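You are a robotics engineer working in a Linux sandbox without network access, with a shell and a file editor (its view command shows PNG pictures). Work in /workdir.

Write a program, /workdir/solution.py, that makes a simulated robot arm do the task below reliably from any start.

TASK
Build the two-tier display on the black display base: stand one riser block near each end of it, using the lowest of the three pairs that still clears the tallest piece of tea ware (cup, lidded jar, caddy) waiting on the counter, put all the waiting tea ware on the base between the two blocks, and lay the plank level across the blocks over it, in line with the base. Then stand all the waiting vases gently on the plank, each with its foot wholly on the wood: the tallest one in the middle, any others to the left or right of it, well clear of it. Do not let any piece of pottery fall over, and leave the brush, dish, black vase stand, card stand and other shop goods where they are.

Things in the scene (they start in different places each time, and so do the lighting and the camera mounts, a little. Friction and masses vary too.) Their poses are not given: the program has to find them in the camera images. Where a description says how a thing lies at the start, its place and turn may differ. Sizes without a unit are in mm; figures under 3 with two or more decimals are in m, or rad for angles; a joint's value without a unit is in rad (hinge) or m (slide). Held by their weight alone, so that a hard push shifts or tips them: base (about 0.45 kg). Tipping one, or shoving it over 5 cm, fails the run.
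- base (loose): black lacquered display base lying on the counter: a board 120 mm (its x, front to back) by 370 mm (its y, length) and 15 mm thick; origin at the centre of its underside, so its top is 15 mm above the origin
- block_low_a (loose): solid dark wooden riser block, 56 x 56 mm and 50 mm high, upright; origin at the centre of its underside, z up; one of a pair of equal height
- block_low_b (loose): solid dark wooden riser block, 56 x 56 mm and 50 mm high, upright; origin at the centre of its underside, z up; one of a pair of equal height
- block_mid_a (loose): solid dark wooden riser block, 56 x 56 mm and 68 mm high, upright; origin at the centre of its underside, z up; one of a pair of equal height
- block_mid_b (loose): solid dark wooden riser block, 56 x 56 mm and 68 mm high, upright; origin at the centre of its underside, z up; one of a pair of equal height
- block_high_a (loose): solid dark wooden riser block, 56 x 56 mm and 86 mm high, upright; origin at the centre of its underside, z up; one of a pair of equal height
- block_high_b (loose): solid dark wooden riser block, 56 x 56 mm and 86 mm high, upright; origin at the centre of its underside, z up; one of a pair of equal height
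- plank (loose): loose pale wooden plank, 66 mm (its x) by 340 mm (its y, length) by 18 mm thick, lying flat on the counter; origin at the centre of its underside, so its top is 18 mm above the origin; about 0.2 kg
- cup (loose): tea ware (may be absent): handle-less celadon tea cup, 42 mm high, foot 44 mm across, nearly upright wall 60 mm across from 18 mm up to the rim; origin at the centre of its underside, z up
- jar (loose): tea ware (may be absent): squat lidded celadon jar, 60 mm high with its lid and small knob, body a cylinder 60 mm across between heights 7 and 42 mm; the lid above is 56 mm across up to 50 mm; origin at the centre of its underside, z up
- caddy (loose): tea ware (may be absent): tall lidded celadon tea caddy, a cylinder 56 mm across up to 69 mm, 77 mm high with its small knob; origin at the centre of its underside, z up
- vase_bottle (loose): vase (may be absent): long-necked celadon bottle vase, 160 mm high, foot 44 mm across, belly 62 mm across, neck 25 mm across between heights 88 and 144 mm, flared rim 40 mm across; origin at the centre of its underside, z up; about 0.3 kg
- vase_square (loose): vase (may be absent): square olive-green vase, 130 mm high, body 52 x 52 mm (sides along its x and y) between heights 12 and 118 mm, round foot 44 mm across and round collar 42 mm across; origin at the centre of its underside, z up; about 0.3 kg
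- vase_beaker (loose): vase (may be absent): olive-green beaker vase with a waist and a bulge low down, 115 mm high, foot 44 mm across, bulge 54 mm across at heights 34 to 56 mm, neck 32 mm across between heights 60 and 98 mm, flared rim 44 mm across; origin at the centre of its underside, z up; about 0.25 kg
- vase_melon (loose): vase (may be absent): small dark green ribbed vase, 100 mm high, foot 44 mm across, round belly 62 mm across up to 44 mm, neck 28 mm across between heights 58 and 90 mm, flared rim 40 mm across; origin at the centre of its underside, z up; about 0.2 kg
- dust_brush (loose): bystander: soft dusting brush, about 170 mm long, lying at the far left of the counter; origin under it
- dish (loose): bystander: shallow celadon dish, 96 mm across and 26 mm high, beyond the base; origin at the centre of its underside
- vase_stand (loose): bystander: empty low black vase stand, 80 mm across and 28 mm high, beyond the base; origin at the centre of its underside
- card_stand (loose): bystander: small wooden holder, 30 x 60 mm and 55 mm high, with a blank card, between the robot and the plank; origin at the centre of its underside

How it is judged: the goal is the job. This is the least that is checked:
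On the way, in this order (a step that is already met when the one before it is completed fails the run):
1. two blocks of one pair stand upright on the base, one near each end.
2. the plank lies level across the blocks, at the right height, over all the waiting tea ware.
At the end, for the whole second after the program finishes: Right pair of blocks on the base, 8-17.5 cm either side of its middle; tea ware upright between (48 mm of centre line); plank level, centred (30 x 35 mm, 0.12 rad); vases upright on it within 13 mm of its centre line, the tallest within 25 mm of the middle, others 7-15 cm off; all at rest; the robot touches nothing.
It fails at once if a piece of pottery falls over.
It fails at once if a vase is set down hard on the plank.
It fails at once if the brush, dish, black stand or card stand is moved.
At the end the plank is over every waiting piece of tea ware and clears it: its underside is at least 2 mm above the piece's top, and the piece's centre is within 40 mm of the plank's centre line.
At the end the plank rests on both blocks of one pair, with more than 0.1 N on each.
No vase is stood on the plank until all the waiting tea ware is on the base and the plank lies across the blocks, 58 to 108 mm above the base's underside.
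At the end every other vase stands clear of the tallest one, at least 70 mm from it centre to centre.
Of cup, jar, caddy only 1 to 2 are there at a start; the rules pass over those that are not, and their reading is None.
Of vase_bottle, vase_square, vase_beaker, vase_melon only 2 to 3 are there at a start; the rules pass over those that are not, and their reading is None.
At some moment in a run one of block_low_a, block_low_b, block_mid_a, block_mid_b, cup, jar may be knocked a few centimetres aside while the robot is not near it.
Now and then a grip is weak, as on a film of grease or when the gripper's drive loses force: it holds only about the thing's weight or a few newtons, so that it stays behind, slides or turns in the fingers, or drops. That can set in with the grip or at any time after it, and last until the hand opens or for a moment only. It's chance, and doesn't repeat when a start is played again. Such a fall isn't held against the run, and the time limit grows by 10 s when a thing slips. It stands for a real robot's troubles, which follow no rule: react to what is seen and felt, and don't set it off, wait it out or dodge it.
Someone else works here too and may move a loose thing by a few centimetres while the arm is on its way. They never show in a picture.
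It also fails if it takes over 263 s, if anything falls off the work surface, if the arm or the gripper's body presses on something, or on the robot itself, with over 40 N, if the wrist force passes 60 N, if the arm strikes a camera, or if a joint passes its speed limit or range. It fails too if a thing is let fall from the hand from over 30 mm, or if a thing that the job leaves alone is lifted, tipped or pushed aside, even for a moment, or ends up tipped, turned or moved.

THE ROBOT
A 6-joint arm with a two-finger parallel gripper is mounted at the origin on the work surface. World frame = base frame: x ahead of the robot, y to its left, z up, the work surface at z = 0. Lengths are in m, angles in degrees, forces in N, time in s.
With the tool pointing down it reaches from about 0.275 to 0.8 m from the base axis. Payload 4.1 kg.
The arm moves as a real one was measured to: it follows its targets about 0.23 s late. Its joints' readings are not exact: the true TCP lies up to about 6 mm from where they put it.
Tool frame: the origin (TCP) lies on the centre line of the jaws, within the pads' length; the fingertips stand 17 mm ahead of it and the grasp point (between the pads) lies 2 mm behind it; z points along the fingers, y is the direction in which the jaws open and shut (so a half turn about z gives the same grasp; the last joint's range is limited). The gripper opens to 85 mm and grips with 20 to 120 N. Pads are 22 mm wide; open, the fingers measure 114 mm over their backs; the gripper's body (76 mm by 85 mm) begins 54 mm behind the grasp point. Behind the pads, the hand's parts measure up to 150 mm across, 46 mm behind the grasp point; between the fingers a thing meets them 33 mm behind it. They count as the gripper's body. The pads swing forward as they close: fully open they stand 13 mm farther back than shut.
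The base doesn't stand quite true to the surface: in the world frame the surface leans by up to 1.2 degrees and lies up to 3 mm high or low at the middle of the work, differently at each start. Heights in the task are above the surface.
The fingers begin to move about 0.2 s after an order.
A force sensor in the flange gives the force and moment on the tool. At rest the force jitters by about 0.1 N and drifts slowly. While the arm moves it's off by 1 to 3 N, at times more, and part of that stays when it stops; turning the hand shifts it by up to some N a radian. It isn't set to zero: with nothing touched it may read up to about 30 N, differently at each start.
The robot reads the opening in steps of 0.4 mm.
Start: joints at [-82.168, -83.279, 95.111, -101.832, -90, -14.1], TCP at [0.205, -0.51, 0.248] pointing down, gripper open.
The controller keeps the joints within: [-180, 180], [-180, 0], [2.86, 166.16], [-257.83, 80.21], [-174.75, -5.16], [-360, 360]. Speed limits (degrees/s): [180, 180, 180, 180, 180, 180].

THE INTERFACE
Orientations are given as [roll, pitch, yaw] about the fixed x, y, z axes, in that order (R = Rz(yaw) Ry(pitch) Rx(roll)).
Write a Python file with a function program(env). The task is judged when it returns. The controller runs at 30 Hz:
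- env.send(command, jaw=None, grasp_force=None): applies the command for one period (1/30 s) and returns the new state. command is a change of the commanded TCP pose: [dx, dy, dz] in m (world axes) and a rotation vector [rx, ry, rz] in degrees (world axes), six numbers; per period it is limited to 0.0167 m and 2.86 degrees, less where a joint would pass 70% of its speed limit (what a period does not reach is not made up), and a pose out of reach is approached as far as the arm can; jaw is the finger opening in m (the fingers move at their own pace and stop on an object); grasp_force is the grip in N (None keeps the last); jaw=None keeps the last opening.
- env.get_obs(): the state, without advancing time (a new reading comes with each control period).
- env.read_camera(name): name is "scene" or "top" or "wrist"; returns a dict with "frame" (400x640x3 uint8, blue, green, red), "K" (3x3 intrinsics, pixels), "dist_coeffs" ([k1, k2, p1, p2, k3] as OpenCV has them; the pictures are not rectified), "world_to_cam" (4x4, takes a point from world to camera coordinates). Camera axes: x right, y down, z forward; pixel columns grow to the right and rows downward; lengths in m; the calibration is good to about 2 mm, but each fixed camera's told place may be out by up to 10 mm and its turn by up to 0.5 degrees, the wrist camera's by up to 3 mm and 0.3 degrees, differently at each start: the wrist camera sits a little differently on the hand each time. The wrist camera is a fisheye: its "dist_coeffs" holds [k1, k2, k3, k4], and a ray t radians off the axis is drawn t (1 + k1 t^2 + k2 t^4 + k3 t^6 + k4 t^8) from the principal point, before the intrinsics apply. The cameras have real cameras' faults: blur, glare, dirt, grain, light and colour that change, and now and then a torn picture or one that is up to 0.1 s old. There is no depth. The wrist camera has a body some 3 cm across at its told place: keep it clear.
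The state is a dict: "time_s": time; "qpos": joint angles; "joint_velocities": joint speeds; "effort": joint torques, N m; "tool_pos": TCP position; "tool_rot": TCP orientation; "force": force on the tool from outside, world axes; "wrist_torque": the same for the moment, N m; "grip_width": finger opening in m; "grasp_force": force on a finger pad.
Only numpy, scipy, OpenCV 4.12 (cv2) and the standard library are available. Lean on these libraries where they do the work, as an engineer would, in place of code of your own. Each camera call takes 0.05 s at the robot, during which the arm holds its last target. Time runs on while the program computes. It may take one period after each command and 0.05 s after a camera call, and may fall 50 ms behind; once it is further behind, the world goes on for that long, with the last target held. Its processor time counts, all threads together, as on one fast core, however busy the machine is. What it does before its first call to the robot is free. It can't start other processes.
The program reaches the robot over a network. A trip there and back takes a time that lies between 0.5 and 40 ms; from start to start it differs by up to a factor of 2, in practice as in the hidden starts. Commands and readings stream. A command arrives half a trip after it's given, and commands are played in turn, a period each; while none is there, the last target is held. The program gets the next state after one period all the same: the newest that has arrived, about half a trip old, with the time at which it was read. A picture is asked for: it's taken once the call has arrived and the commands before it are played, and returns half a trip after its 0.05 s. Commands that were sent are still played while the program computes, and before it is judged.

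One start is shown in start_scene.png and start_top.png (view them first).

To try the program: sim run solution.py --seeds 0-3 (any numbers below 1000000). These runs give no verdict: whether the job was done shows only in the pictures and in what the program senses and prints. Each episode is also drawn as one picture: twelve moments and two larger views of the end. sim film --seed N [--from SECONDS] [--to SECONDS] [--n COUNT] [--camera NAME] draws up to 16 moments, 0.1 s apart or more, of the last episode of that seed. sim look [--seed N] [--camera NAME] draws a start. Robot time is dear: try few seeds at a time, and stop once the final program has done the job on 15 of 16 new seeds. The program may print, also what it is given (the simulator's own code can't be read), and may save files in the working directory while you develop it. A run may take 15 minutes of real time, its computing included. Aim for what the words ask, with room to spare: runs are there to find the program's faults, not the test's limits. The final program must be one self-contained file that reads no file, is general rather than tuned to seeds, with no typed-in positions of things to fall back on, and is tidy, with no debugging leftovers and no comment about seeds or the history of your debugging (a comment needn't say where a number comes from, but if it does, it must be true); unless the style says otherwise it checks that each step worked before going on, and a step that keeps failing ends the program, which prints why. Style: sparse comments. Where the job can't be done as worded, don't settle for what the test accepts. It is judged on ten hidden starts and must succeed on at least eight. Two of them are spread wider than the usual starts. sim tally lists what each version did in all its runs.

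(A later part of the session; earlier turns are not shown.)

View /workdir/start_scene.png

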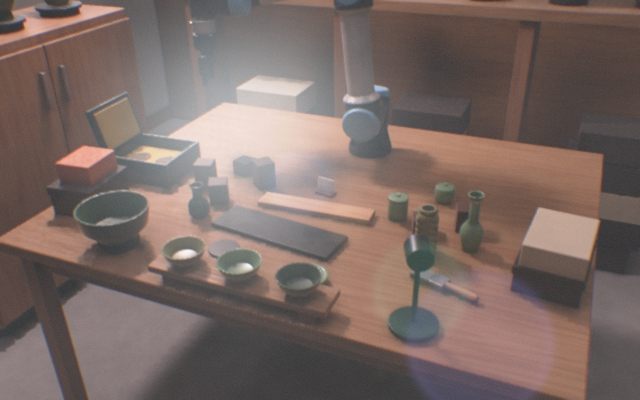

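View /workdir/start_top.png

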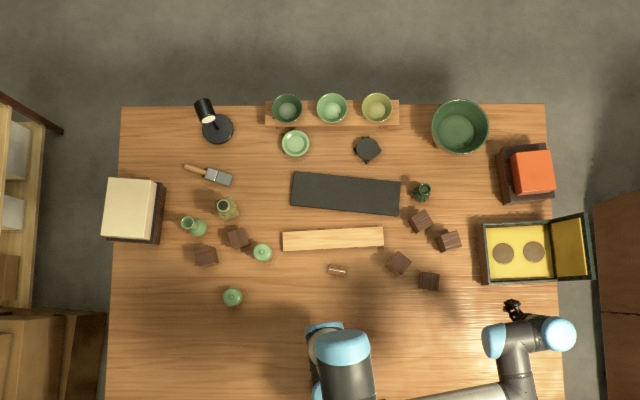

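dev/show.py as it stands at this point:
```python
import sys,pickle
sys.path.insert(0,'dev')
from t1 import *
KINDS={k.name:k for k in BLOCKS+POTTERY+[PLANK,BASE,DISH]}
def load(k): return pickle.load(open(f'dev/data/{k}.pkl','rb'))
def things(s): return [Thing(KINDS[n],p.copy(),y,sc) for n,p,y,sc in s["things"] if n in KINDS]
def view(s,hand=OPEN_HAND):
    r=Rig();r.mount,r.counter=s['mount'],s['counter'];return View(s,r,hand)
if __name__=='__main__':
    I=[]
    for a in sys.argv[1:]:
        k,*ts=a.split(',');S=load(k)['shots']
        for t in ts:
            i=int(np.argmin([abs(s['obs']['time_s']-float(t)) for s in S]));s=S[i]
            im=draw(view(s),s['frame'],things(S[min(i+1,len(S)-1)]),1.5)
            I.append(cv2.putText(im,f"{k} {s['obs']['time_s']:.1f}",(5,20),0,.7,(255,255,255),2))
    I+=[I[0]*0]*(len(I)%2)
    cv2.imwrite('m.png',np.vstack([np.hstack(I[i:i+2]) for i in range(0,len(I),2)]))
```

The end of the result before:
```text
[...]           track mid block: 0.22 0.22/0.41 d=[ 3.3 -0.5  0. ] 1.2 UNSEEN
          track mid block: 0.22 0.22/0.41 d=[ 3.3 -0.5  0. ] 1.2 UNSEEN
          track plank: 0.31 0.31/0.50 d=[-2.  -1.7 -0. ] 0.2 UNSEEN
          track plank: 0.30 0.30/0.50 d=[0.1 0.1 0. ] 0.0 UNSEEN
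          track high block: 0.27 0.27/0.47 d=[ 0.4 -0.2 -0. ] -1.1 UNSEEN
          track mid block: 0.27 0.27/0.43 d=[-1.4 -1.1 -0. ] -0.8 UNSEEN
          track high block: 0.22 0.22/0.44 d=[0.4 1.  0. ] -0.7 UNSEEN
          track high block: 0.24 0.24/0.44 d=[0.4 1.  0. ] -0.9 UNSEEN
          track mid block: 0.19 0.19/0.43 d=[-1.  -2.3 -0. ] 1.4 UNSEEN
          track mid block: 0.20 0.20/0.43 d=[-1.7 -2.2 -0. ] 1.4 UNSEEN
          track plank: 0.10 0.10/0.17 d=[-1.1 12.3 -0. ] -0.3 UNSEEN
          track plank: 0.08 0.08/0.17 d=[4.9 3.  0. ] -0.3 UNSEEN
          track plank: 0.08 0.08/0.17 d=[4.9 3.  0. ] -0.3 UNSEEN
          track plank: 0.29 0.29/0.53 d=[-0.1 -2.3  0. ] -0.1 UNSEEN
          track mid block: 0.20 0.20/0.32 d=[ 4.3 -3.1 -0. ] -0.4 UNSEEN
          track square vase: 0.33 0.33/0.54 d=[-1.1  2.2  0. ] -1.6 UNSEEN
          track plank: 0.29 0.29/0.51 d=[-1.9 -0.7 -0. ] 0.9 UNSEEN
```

```bash
cd /workdir; awk '/^seed 7: ran/,/saved/' dev/log_c.txt | cut -c1-200 | sed -n '/70.5 s/,/152.7 s/p'; awk '/^seed 9: st/,/^seed 10/' dev/log_c.txt | cut -c1-300 | sed -n '4,22p;/71.8 s/,$p';  grep -A14 "fetching the plank" dev/log_c.txt | grep -E "touch|closed"; ls dev/data; python3 dev/show.py c7,87,89.5,98,134,136,143.5
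```

View /workdir/m.png

View /workdir/pics/film_21_9.png

```text
      70.5 s  fetching the jar
          grasp 92 0.082 [0.    0.    0.033] room 0.024 fingers 0.147 goods 0.097
          track jar: 0.64 0.64/0.60 d=[-0.5 -1.4 -0. ] -0.0
          track high block: 0.39 0.39/0.38 d=[-0.6 -1.5 -0. ] 2.3
          grasp 92 0.082 [0.    0.    0.033] room 0.024 fingers 0.146 goods 0.098
          track jar: 0.60 0.60/0.60 d=[ 0.   0.6 -0. ] -0.0
          track high block: 0.40 0.40/0.38 d=[-0.8  0.3 -0. ] 1.1
          grasp 92 0.082 [0.    0.    0.033] room 0.024 fingers 0.147 goods 0.098
          closed 0.0585 force 52.4 dF [0.289 0.643 5.492]
          track base: 0.49 0.49/0.47 d=[ 0.2  0.9 -0. ] 0.2
          track mid block: 0.52 0.52/0.36 d=[ 0.1 -0.4  0. ] -1.2
          touch at 2.0 mm, push 3.9
          then 2.0 mm, push 3.3
          track jar: 0.63 0.63/0.60 d=[ 1.7 -1.4 -0. ] 0.0
          track cup: 0.64 0.64/0.70 d=[ 0.2 -0.8  0. ] 0.0
          track mid block: 0.53 0.53/0.36 d=[-0.1 -0.2  0. ] -0.0
          off [ 1.6 -1.5 -0. ] -2.2
          track base: 0.26 0.26/0.47 d=[ 1.9 -0.8 -0. ] -0.2 UNSEEN
      90.7 s  searching for the base
          track base: 0.39 0.39/0.47 d=[-0. -1. -0.] -0.1
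          track mid block: 0.03 0.34/0.41 d=[-43.  -28.4 -15. ] -1.6
      95.9 s  the mid block is 54 mm from where it was expected
          track mid block: 0.22 0.41/0.36 d=[  9.6   4.8 -15. ] -0.4
      95.9 s  the mid block is 18 mm from where it was expected
          track cup: 0.60 0.60/0.70 d=[0.7 1.  0. ] 0.0
          track jar: 0.58 0.58/0.60 d=[ 1.   1.6 -0. ] 0.0
      95.9 s  fetching the mid block
          grasp -89 0.078 [0.    0.    0.052] room 0.024 fingers 0.090 goods 0.072
          track mid block: 0.25 0.25/0.41 d=[-7.9  5.8  0. ] -0.6
          grasp -89 0.078 [0.    0.    0.052] room 0.023 fingers 0.098 goods 0.080
          track mid block: 0.19 0.19/0.41 d=[ 0.1 -0.8  0. ] -1.5 UNSEEN
     101.6 s  searching for the mid block
          track mid block: 0.22 0.22/0.41 d=[ 3.3 -0.5  0. ] 1.2 UNSEEN
          track mid block: 0.22 0.22/0.41 d=[ 3.3 -0.5  0. ] 1.2 UNSEEN
          track mid block: 0.22 0.22/0.41 d=[ 3.3 -0.5  0. ] 1.2
          grasp -88 0.078 [0.    0.    0.052] room 0.024 fingers 0.094 goods 0.076
          track mid block: 0.33 0.33/0.41 d=[-4.9  1.4  0. ] 3.2
          grasp -85 0.078 [0.    0.    0.052] room 0.022 fingers 0.099 goods 0.081
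          track mid block: 0.21 0.21/0.41 d=[-0.9  0.6  0. ] 1.7
          grasp -83 0.078 [0.    0.    0.052] room 0.022 fingers 0.099 goods 0.081
          closed 0.0557 force 52.4 dF [ 0.133 -0.708  3.924]
          track base: 0.41 0.41/0.47 d=[-0.5 -0.1 -0. ] 0.1
     132.2 s  the mid block was not felt to touch down
          track mid block: 0.46 0.46/0.41 d=[ 0.6 -2.5  0. ] -3.7
          track cup: 0.57 0.57/0.70 d=[-1.5  2.5  0. ] 0.0
          off [ 0.5 -2.5  0. ] -3.7
     134.3 s  fetching the mid block
          grasp -89 0.078 [0.    0.    0.052] room 0.024 fingers 0.102 goods 0.080
          track mid block: 0.11 0.35/0.36 d=[-10.9  -5.2  15. ] -1.4
     136.3 s  the mid block is 19 mm from where it was expected
          track plank: 0.51 0.51/0.53 d=[-0.1  0.6 -0. ] 0.3
          track cup: 0.65 0.65/0.70 d=[-0.1 -4.5  0. ] 0.0
          track jar: 0.69 0.69/0.60 d=[-3.  -1.1  0. ] 0.0
          track melon vase: 0.49 0.49/0.48 d=[-2.8  4.3 -0. ] 0.0
          grasp -90 0.078 [0.    0.    0.052] room 0.039 fingers 0.111 goods 0.089
          track mid block: 0.33 0.33/0.36 d=[ 0.2 -0.1  0. ] 1.5
          track plank: 0.51 0.51/0.53 d=[-0.1  0.1 -0. ] -0.1
          track cup: 0.66 0.66/0.70 d=[ 0.1 -0.1  0. ] 0.0
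          track jar: 0.69 0.69/0.60 d=[0.3 0.1 0. ] 0.0
          grasp -88 0.078 [0.    0.    0.052] room 0.039 fingers 0.110 goods 0.089
          track mid block: 0.32 0.32/0.36 d=[-0.2  0.3 -0. ] 0.5
          track jar: 0.69 0.69/0.60 d=[-0.8 -0.1  0. ] 0.0
          grasp -88 0.078 [0.    0.    0.052] room 0.039 fingers 0.109 goods 0.088
          track base: 0.39 0.39/0.47 d=[ 2.4  0.2 -0. ] -0.1
          track mid block: 0.29 0.29/0.41 d=[ 2.  -1.8 -0. ] 1.0
          track mid block: 0.26 0.26/0.36 d=[ 3.  -0.5 -0. ] 1.1
          track cup: 0.61 0.61/0.70 d=[2.3 0.6 0. ] 0.0
          track jar: 0.56 0.56/0.60 d=[3.9 0.2 0. ] 0.0
     142.5 s  fetching the plank
          grasp -89 0.080 [0.    0.    0.015] room 0.028 fingers 0.049 goods 0.033
          track plank: 0.63 0.63/0.53 d=[ 0.5 -1.3  0. ] -0.1
          track cup: 0.61 0.61/0.70 d=[-0.9  2.2  0. ] 0.0
          track mid block: 0.25 0.42/0.41 d=[  6.   -3.1 -15. ] -3.2
     143.5 s  the mid block is 16 mm from where it was expected
          grasp -90 0.080 [0.    0.    0.015] room 0.028 fingers 0.048 goods 0.033
          track plank: 0.65 0.65/0.53 d=[-0.6 -0.5  0. ] -0.0
          track cup: 0.62 0.62/0.70 d=[-0.2  0.1  0. ] 0.0
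          track mid block: 0.41 0.41/0.41 d=[ 2.2 -0.6  0. ] 0.4
          grasp -90 0.080 [0.    0.    0.015] room 0.028 fingers 0.047 goods 0.032
     145.0 s  fetching the mid block
          grasp -93 0.078 [0.    0.    0.052] room 0.024 fingers 0.038 goods 0.020
          track mid block: 0.07 0.44/0.41 d=[-10.    5.7  15. ] 2.0
     147.0 s  the mid block is 19 mm from where it was expected
          track cup: 0.58 0.58/0.70 d=[-0.9  1.8  0. ] 0.0
          grasp -91 0.078 [0.    0.    0.052] room 0.039 fingers 0.047 goods 0.029
          track mid block: 0.45 0.45/0.41 d=[-0.5  0.3  0. ] 0.0
          grasp -91 0.078 [0.    0.    0.052] room 0.039 fingers 0.048 goods 0.030
          track base: 0.39 0.39/0.47 d=[ 0.1  0.  -0. ] 0.0
          track mid block: 0.30 0.30/0.41 d=[ 2.3 -2.4 -0. ] 1.0
          track mid block: 0.26 0.26/0.36 d=[-0. -0. -0.] -0.1
          track cup: 0.61 0.61/0.70 d=[ 2.  -4.2  0. ] 0.0
          track jar: 0.56 0.56/0.60 d=[0.2 0.1 0. ] 0.0
     152.7 s  fetching the plank
       fits dish 0.79,0.14 0.70 | cup 0.52,0.41 0.58 | caddy 0.42,0.24 0.58 | bottle 0.47,0.50 0.37 | beaker 0.60,-0.23 0.50 | dish 0.36,-0.62 0.19
       fits low bl 0.52,0.29 0.21 | mid bl 0.52,0.29 0.43 | high b 0.52,0.29 0.26 | low bl 0.35,0.43 0.21 | mid bl 0.35,0.43 0.41 | high b 0.35,0.43 0.24 | low bl 0.39,-0.43 0.20 | mid bl 0.39,-0.43 0.26 | high b 0.39,-0.43 0.39 | low bl 0.32,0.33 0.20 | mid bl 0.32,0.33 0.25 | high b 0.32,0.33 0.41
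      17.6 s  found base, plank, dish, caddy, cup, beaker vase, bottle vase, mid block, high block, mid block, high block, low block, low block
           base [ 0.636  0.044 -0.   ] -1.2 0.5
           plank [ 0.483 -0.665  0.   ] 2.0 0.17
           dish [0.789 0.14  0.   ] -0.0 0.7
           caddy [0.419 0.241 0.   ] -0.0 0.6
           cup [0.517 0.416 0.   ] -0.0 0.64
           beaker vase [ 0.606 -0.23   0.   ] 0.0 0.5
           bottle vase [0.47  0.503 0.   ] 0.0 0.52
           mid block [ 0.516  0.295 -0.   ] 1.2 0.42
           high block [ 0.319  0.328 -0.   ] 40.4 0.44
           mid block [ 0.349  0.431 -0.   ] 56.4 0.43
           high block [ 0.395 -0.429  0.   ] 22.6 0.41
           low block [ 0.304 -0.303 -0.   ] 39.5 0.36
           low block [ 0.496 -0.281 -0.   ] 26.3 0.32
           [-2.5  1.7 -0.3] [ 0.21  0.47 -0.26]
           [0.  0.  4.2] [-0.44  0.28 -0.  ]
      17.6 s  fetching the high block
      71.8 s  fetching the cup
          grasp -91 0.082 [0.    0.    0.026] room 0.004 fingers 0.082 goods 0.064
          track cup: 0.57 0.57/0.64 d=[-2.   0.1  0. ] -0.0
          track mid block: 0.44 0.44/0.42 d=[-2.9 -0.9 -0. ] -1.7
          track mid block: 0.19 0.19/0.43 d=[-1.  -2.3 -0. ] 1.4 UNSEEN
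          grasp -91 0.082 [0.    0.    0.026] room 0.003 fingers 0.084 goods 0.065
          track cup: 0.54 0.54/0.64 d=[-0.9  0.8  0. ] -0.0
          track mid block: 0.38 0.38/0.42 d=[-0.8 -0.2 -0. ] 0.1
          track mid block: 0.20 0.20/0.43 d=[-1.7 -2.2 -0. ] 1.4 UNSEEN
          grasp -91 0.082 [0.    0.    0.026] room 0.002 fingers 0.085 goods 0.064
          closed 0.0589 force 52.8 dF [-0.108 -0.473  3.807]
          track base: 0.44 0.44/0.50 d=[ 0.5 -1.1  0. ] -0.3
          track caddy: 0.63 0.63/0.60 d=[-1.1 -0.2  0. ] 0.0
          track high block: 0.26 0.41/0.41 d=[ -2.8  -8.  -15. ] -4.4
      84.9 s  the high block is 17 mm from where it was expected
          touch at -1.4 mm, push 5.0
          then -1.3 mm, push 3.0
          track cup: 0.59 0.59/0.64 d=[-0.4 -0.3  0. ] 0.0
          track caddy: 0.62 0.62/0.60 d=[-0.5  0.2  0. ] 0.0
          off [-0.4 -0.3  0. ] 1.1
      92.1 s  fetching the high block
          grasp -96 0.078 [0.   0.   0.07] room 0.042 fingers 0.046 goods 0.028
          track high block: 0.09 0.25/0.41 d=[ 1.7  7.4 15. ] 4.1
      94.1 s  the high block is 17 mm from where it was expected
          track caddy: 0.42 0.42/0.60 d=[ 0.7  0.3 -0. ] 0.0
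          track beaker vase: 0.58 0.58/0.50 d=[-2.5 -0.6 -0. ] -0.0
          grasp -92 0.078 [0.   0.   0.07] room 0.056 fingers 0.045 goods 0.028
          track high block: 0.25 0.25/0.41 d=[-0.3  0.4 -0. ] -0.1
          track beaker vase: 0.57 0.57/0.50 d=[-0.7 -0.3 -0. ] 0.0
          grasp -92 0.078 [0.   0.   0.07] room 0.056 fingers 0.045 goods 0.028
          track base: 0.43 0.43/0.50 d=[ 0.6 -0.3 -0. ] 0.4
          track high block: 0.28 0.28/0.41 d=[ 0.8 -2.1 -0. ] -0.8
          track high block: 0.29 0.29/0.44 d=[ 0.4 -1.1 -0. ] 0.8
          track caddy: 0.59 0.59/0.60 d=[ 1.3 -1.6  0. ] 0.0
          track cup: 0.57 0.57/0.64 d=[ 3.3 -1.5  0. ] 0.0
     100.2 s  fetching the plank
          grasp -88 0.080 [0.    0.    0.015] room 1.000 fingers 0.009 goods -0.013
          track plank: 0.16 0.28/0.17 d=[-7.7 81.   0. ] 1.0
     105.3 s  the plank is 81 mm from where it was expected
          grasp -87 0.080 [0.    0.    0.015] room 1.000 fingers -0.015 goods -0.033
          track plank: 0.10 0.10/0.17 d=[-1.1 12.3 -0. ] -0.3 UNSEEN
     106.6 s  searching for the plank
          track plank: 0.08 0.08/0.17 d=[4.9 3.  0. ] -0.3 UNSEEN
          track plank: 0.08 0.08/0.17 d=[4.9 3.  0. ] -0.3 UNSEEN
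          track plank: 0.08 0.15/0.17 d=[  7.4 -85.5   0. ] -1.5
     111.3 s  the plank is 86 mm from where it was expected
          grasp -89 0.080 [0.    0.    0.015] room 1.000 fingers 0.009 goods -0.013
          track plank: 0.09 0.19/0.17 d=[-8.6 94.1 -0. ] 1.6
     118.5 s  the plank is 94 mm from where it was expected
          grasp -87 0.080 [0.    0.    0.015] room 1.000 fingers -0.016 goods -0.034
          track plank: 0.12 0.12/0.17 d=[-0.7 12.1 -0. ] -0.5
     119.8 s  the plank is 12 mm from where it was expected
          grasp -87 0.080 [0.    0.    0.015] room 1.000 fingers -0.016 goods -0.035
          track plank: 0.18 0.18/0.17 d=[0.7 8.9 0. ] 0.1
          grasp -87 0.080 [0.    0.    0.015] room 1.000 fingers -0.016 goods -0.034
          track plank: 0.16 0.16/0.17 d=[-0.6 -4.  -0. ] -0.2
          grasp -87 0.080 [0.    0.    0.015] room 1.000 fingers -0.016 goods -0.034
seed 10: ran (152.42 s, 8.82 s of it while the program computed)
          touch at 3.6 mm, push 5.3
          closed 0.0648 force 53.1 dF [-0.207  1.339  7.999]
          touch at 0.6 mm, push 4.3
          touch at 2.9 mm, push 8.7
          closed 0.0648 force 52.8 dF [0.61  1.662 8.763]
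          touch at 2.9 mm, push 8.4
          closed 0.0648 force 52.8 dF [0.438 1.921 9.274]
          touch at 0.8 mm, push 4.2
          touch at 5.6 mm, push 8.0
          closed 0.0648 force 52.7 dF [-0.39  -1.533  9.1  ]
          touch at 0.8 mm, push 4.8
          touch at 3.8 mm, push 5.6
          closed 0.0648 force 53.1 dF [0.585 1.456 8.48 ]
          touch at 1.0 mm, push 4.9
a0.pkl
a1.pkl
a2.pkl
a3.pkl
a4.pkl
a5.pkl
b2.pkl
b3.pkl
b4.pkl
b5.pkl
b6.pkl
b7.pkl
c10.pkl
c11.pkl
c5.pkl
c7.pkl
c8.pkl
```

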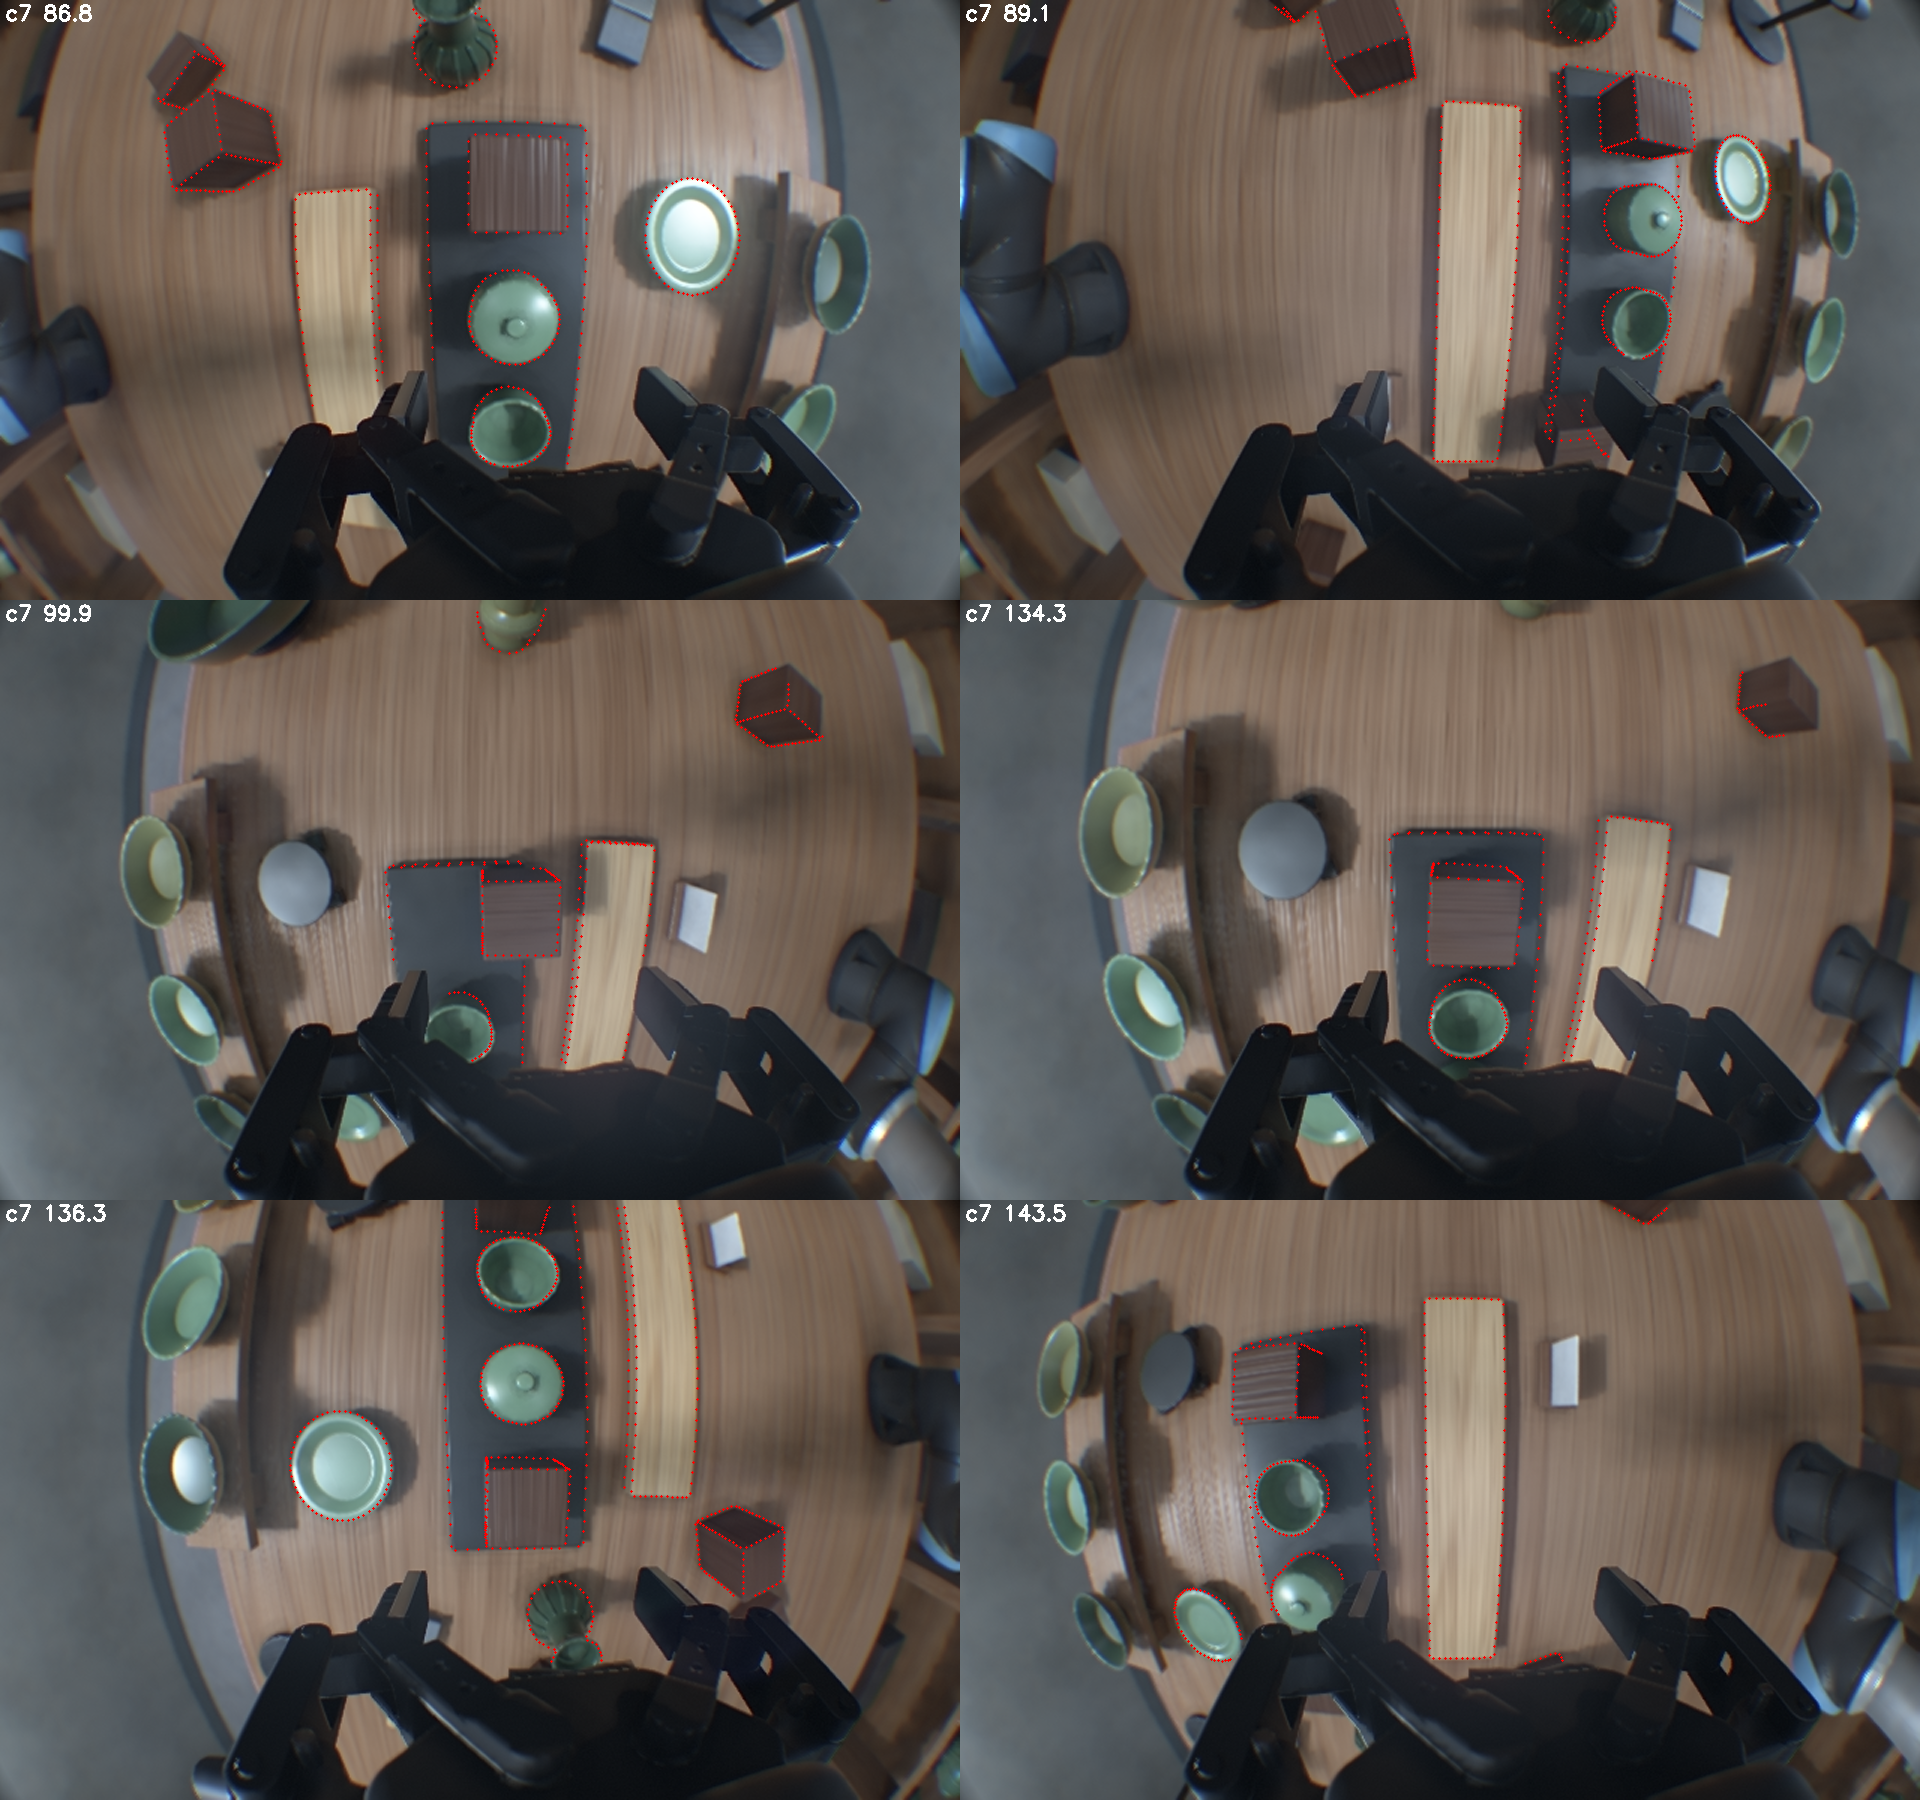

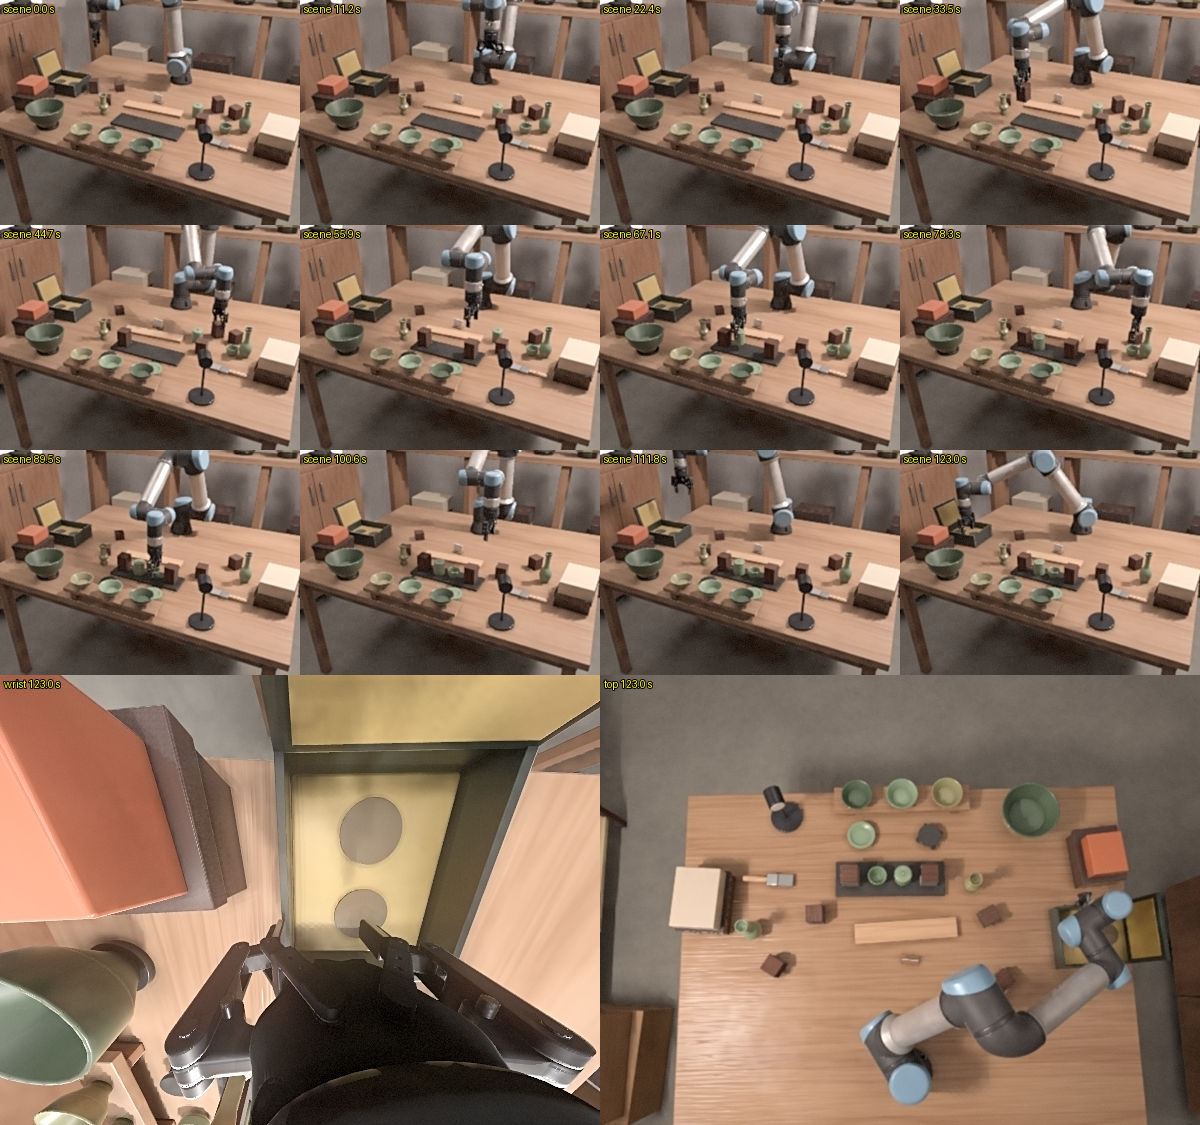

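```bash
cd /workdir; awk '/^seed 10: ran/,/saved/' dev/log_c.txt | cut -c1-600 | sed -n '4,60p' | grep -v grasp; cat > dev/t7.py <<'E'
import sys
sys.path.insert(0,'dev')
from show import *
import full
res={}
for k in ('c5','c8','c10','c11'):
    S=load(k)['shots']
    for s in S[13:]:
        T=things(s);v=view(s,OPEN_HAND if s['obs']['grip_width']>.07 else FULL_HAND)
        if s['obs']['grip_width']<.07: continue
        for t in T:
            if t.kind in BLOCKS and t.pos[2]>.008 and (tr:=v.trace(t,T)) and tr.share>.6:
                for w in ((0,-.5,.7),(-.15,-1.3,0),(0,-1.3,0),(0,-1.3,.25),(0,-1.6,.4)):
                    full.WARM=np.array(w,np.float32)
                    res.setdefault(w,[]).append(refine(replace(t),[v],T).score/t.score)
for w,r in res.items(): print(w,len(r),np.percentile(r,[0,10,50,90]).round(2))
E
OMP_NUM_THREADS=1 python3 dev/t7.py; python3 dev/show.py c10,24.5,26,39.8,42,93,113
```

View /workdir/m.png

```text
       fits cup 0.42,0.23 0.66 | melon  0.63,0.31 0.53 | jar 0.29,-0.32 0.61 | dish 0.79,0.12 0.72 | square 0.51,0.49 0.53
       fits low bl 0.54,0.35 0.43 | mid bl 0.54,0.35 0.28 | high b 0.54,0.35 0.21 | low bl 0.29,0.32 0.23 | mid bl 0.28,0.32 0.28 | high b 0.29,0.32 0.49 | low bl 0.43,-0.35 0.22 | mid bl 0.43,-0.35 0.34 | high b 0.42,-0.35 0.20 | low bl 0.37,-0.24 0.18 | mid bl 0.37,-0.24 0.22 | high b 0.37,-0.24 0.41 | low bl 0.39,0.42 0.43 | mid bl 0.39,0.42 0.26 | high b 0.39,0.42 0.21 | low bl 0.47,-0.26 0.20 | mid bl 0.47,-0.26 0.32 | high b 0.47,-0.26 0.17 | high b 0.52,-0.01 0.09 | low bl 0.53,-0.50 0.09
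      17.6 s  found base, plank, dish, cup, jar, square vase, melon vase, high block, low block, low block, high block, mid block, mid block
           base [ 0.612  0.001 -0.   ] 1.3 0.48
           plank [ 0.478 -0.022  0.   ] 1.1 0.53
           dish [0.793 0.119 0.   ] -0.0 0.72
           cup [0.42  0.234 0.   ] 0.0 0.67
           jar [ 0.292 -0.319  0.   ] 0.0 0.61
           square vase [0.512 0.493 0.   ] 20.8 0.54
           melon vase [0.63  0.307 0.   ] -0.0 0.53
           high block [ 0.286  0.32  -0.   ] 43.4 0.5
           low block [ 0.539  0.354 -0.   ] 12.6 0.42
           low block [ 0.392  0.417 -0.   ] 63.6 0.43
           high block [ 0.374 -0.24  -0.   ] 82.3 0.41
           mid block [ 0.426 -0.355 -0.   ] 58.0 0.35
           mid block [ 0.471 -0.261 -0.   ] -2.6 0.32
           [-5.7  2.1 -0.2] [-0.12  0.34 -0.33]
           [-0.   0.   4.2] [ 0.51  0.43 -0.  ]
      17.6 s  fetching the mid block
          track mid block: 0.04 0.46/0.35 d=[45.7 94.1  0. ] 29.6
      24.5 s  the mid block is 105 mm from where it was expected
          track jar: 0.57 0.57/0.61 d=[-1.7  0.1 -0. ] -0.0
          track high block: 0.31 0.31/0.41 d=[-0.8  0.5 -0. ] -2.7
          track mid block: 0.46 0.46/0.32 d=[ 0.7  0.1 -0. ] 0.2
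          track mid block: 0.41 0.41/0.35 d=[-0.4  0.  -0. ] 0.2
          track base: 0.44 0.44/0.48 d=[-0.4  1.2 -0. ] -0.1
          track plank: 0.57 0.57/0.53 d=[-0.3  1.8  0. ] -0.1
          track high block: 0.52 0.52/0.41 d=[-0.7  0.2 -0. ] 0.8
          track mid block: 0.42 0.42/0.35 d=[ 0.2 -0.2 -0. ] 0.3
          track base: 0.42 0.42/0.48 d=[-0.1  1.  -0. ] -0.3
          track plank: 0.54 0.54/0.53 d=[-0.5  1.9  0. ] 0.0
          closed 0.0553 force 53.1 dF [-0.366  0.255  3.56 ]
          track base: 0.41 0.41/0.48 d=[-1.6 -0.8 -0. ] 0.4
          touch at 0.2 mm, push 4.3
          then 0.2 mm, push 2.7
          track mid block: 0.43 0.43/0.35 d=[-1.1  1.2  0. ] -0.7
          track mid block: 0.04 0.46/0.32 d=[  -6.8 -102.9    0. ] -34.9
      39.8 s  the mid block is 103 mm from where it was expected
          off [-1.1  1.2  0. ] -0.7
      39.8 s  fetching the mid block
          track mid block: 0.31 0.31/0.32 d=[ 4.   1.6 -0. ] 4.9
          track jar: 0.58 0.58/0.61 d=[-0.1  2.5 -0. ] 0.0
          track mid block: 0.34 0.34/0.32 d=[-0.1  1.3 -0. ] -0.4
          track jar: 0.53 0.53/0.61 d=[-1.6  1.2 -0. ] 0.0
          closed 0.0553 force 53.4 dF [-0.123 -0.426  3.404]
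          track base: 0.47 0.47/0.48 d=[-0.2 -0.  -0. ] 0.0
          touch at -1.0 mm, push 5.2
          then -1.0 mm, push 3.5
          track mid block: 0.35 0.35/0.32 d=[-0.3 -0.3 -0. ] -0.6
          track plank: 0.29 0.29/0.53 d=[-0.1 -2.3  0. ] -0.1 UNSEEN
(0, -0.5, 0.7) 38 [0.39 0.56 0.78 1.12]
(-0.15, -1.3, 0) 38 [0.36 0.64 0.85 1.17]
(0, -1.3, 0) 38 [0.37 0.66 0.85 1.23]
(0, -1.3, 0.25) 38 [0.4  0.69 0.89 1.31]
(0, -1.6, 0.4) 38 [0.43 0.73 0.93 1.4 ]
```

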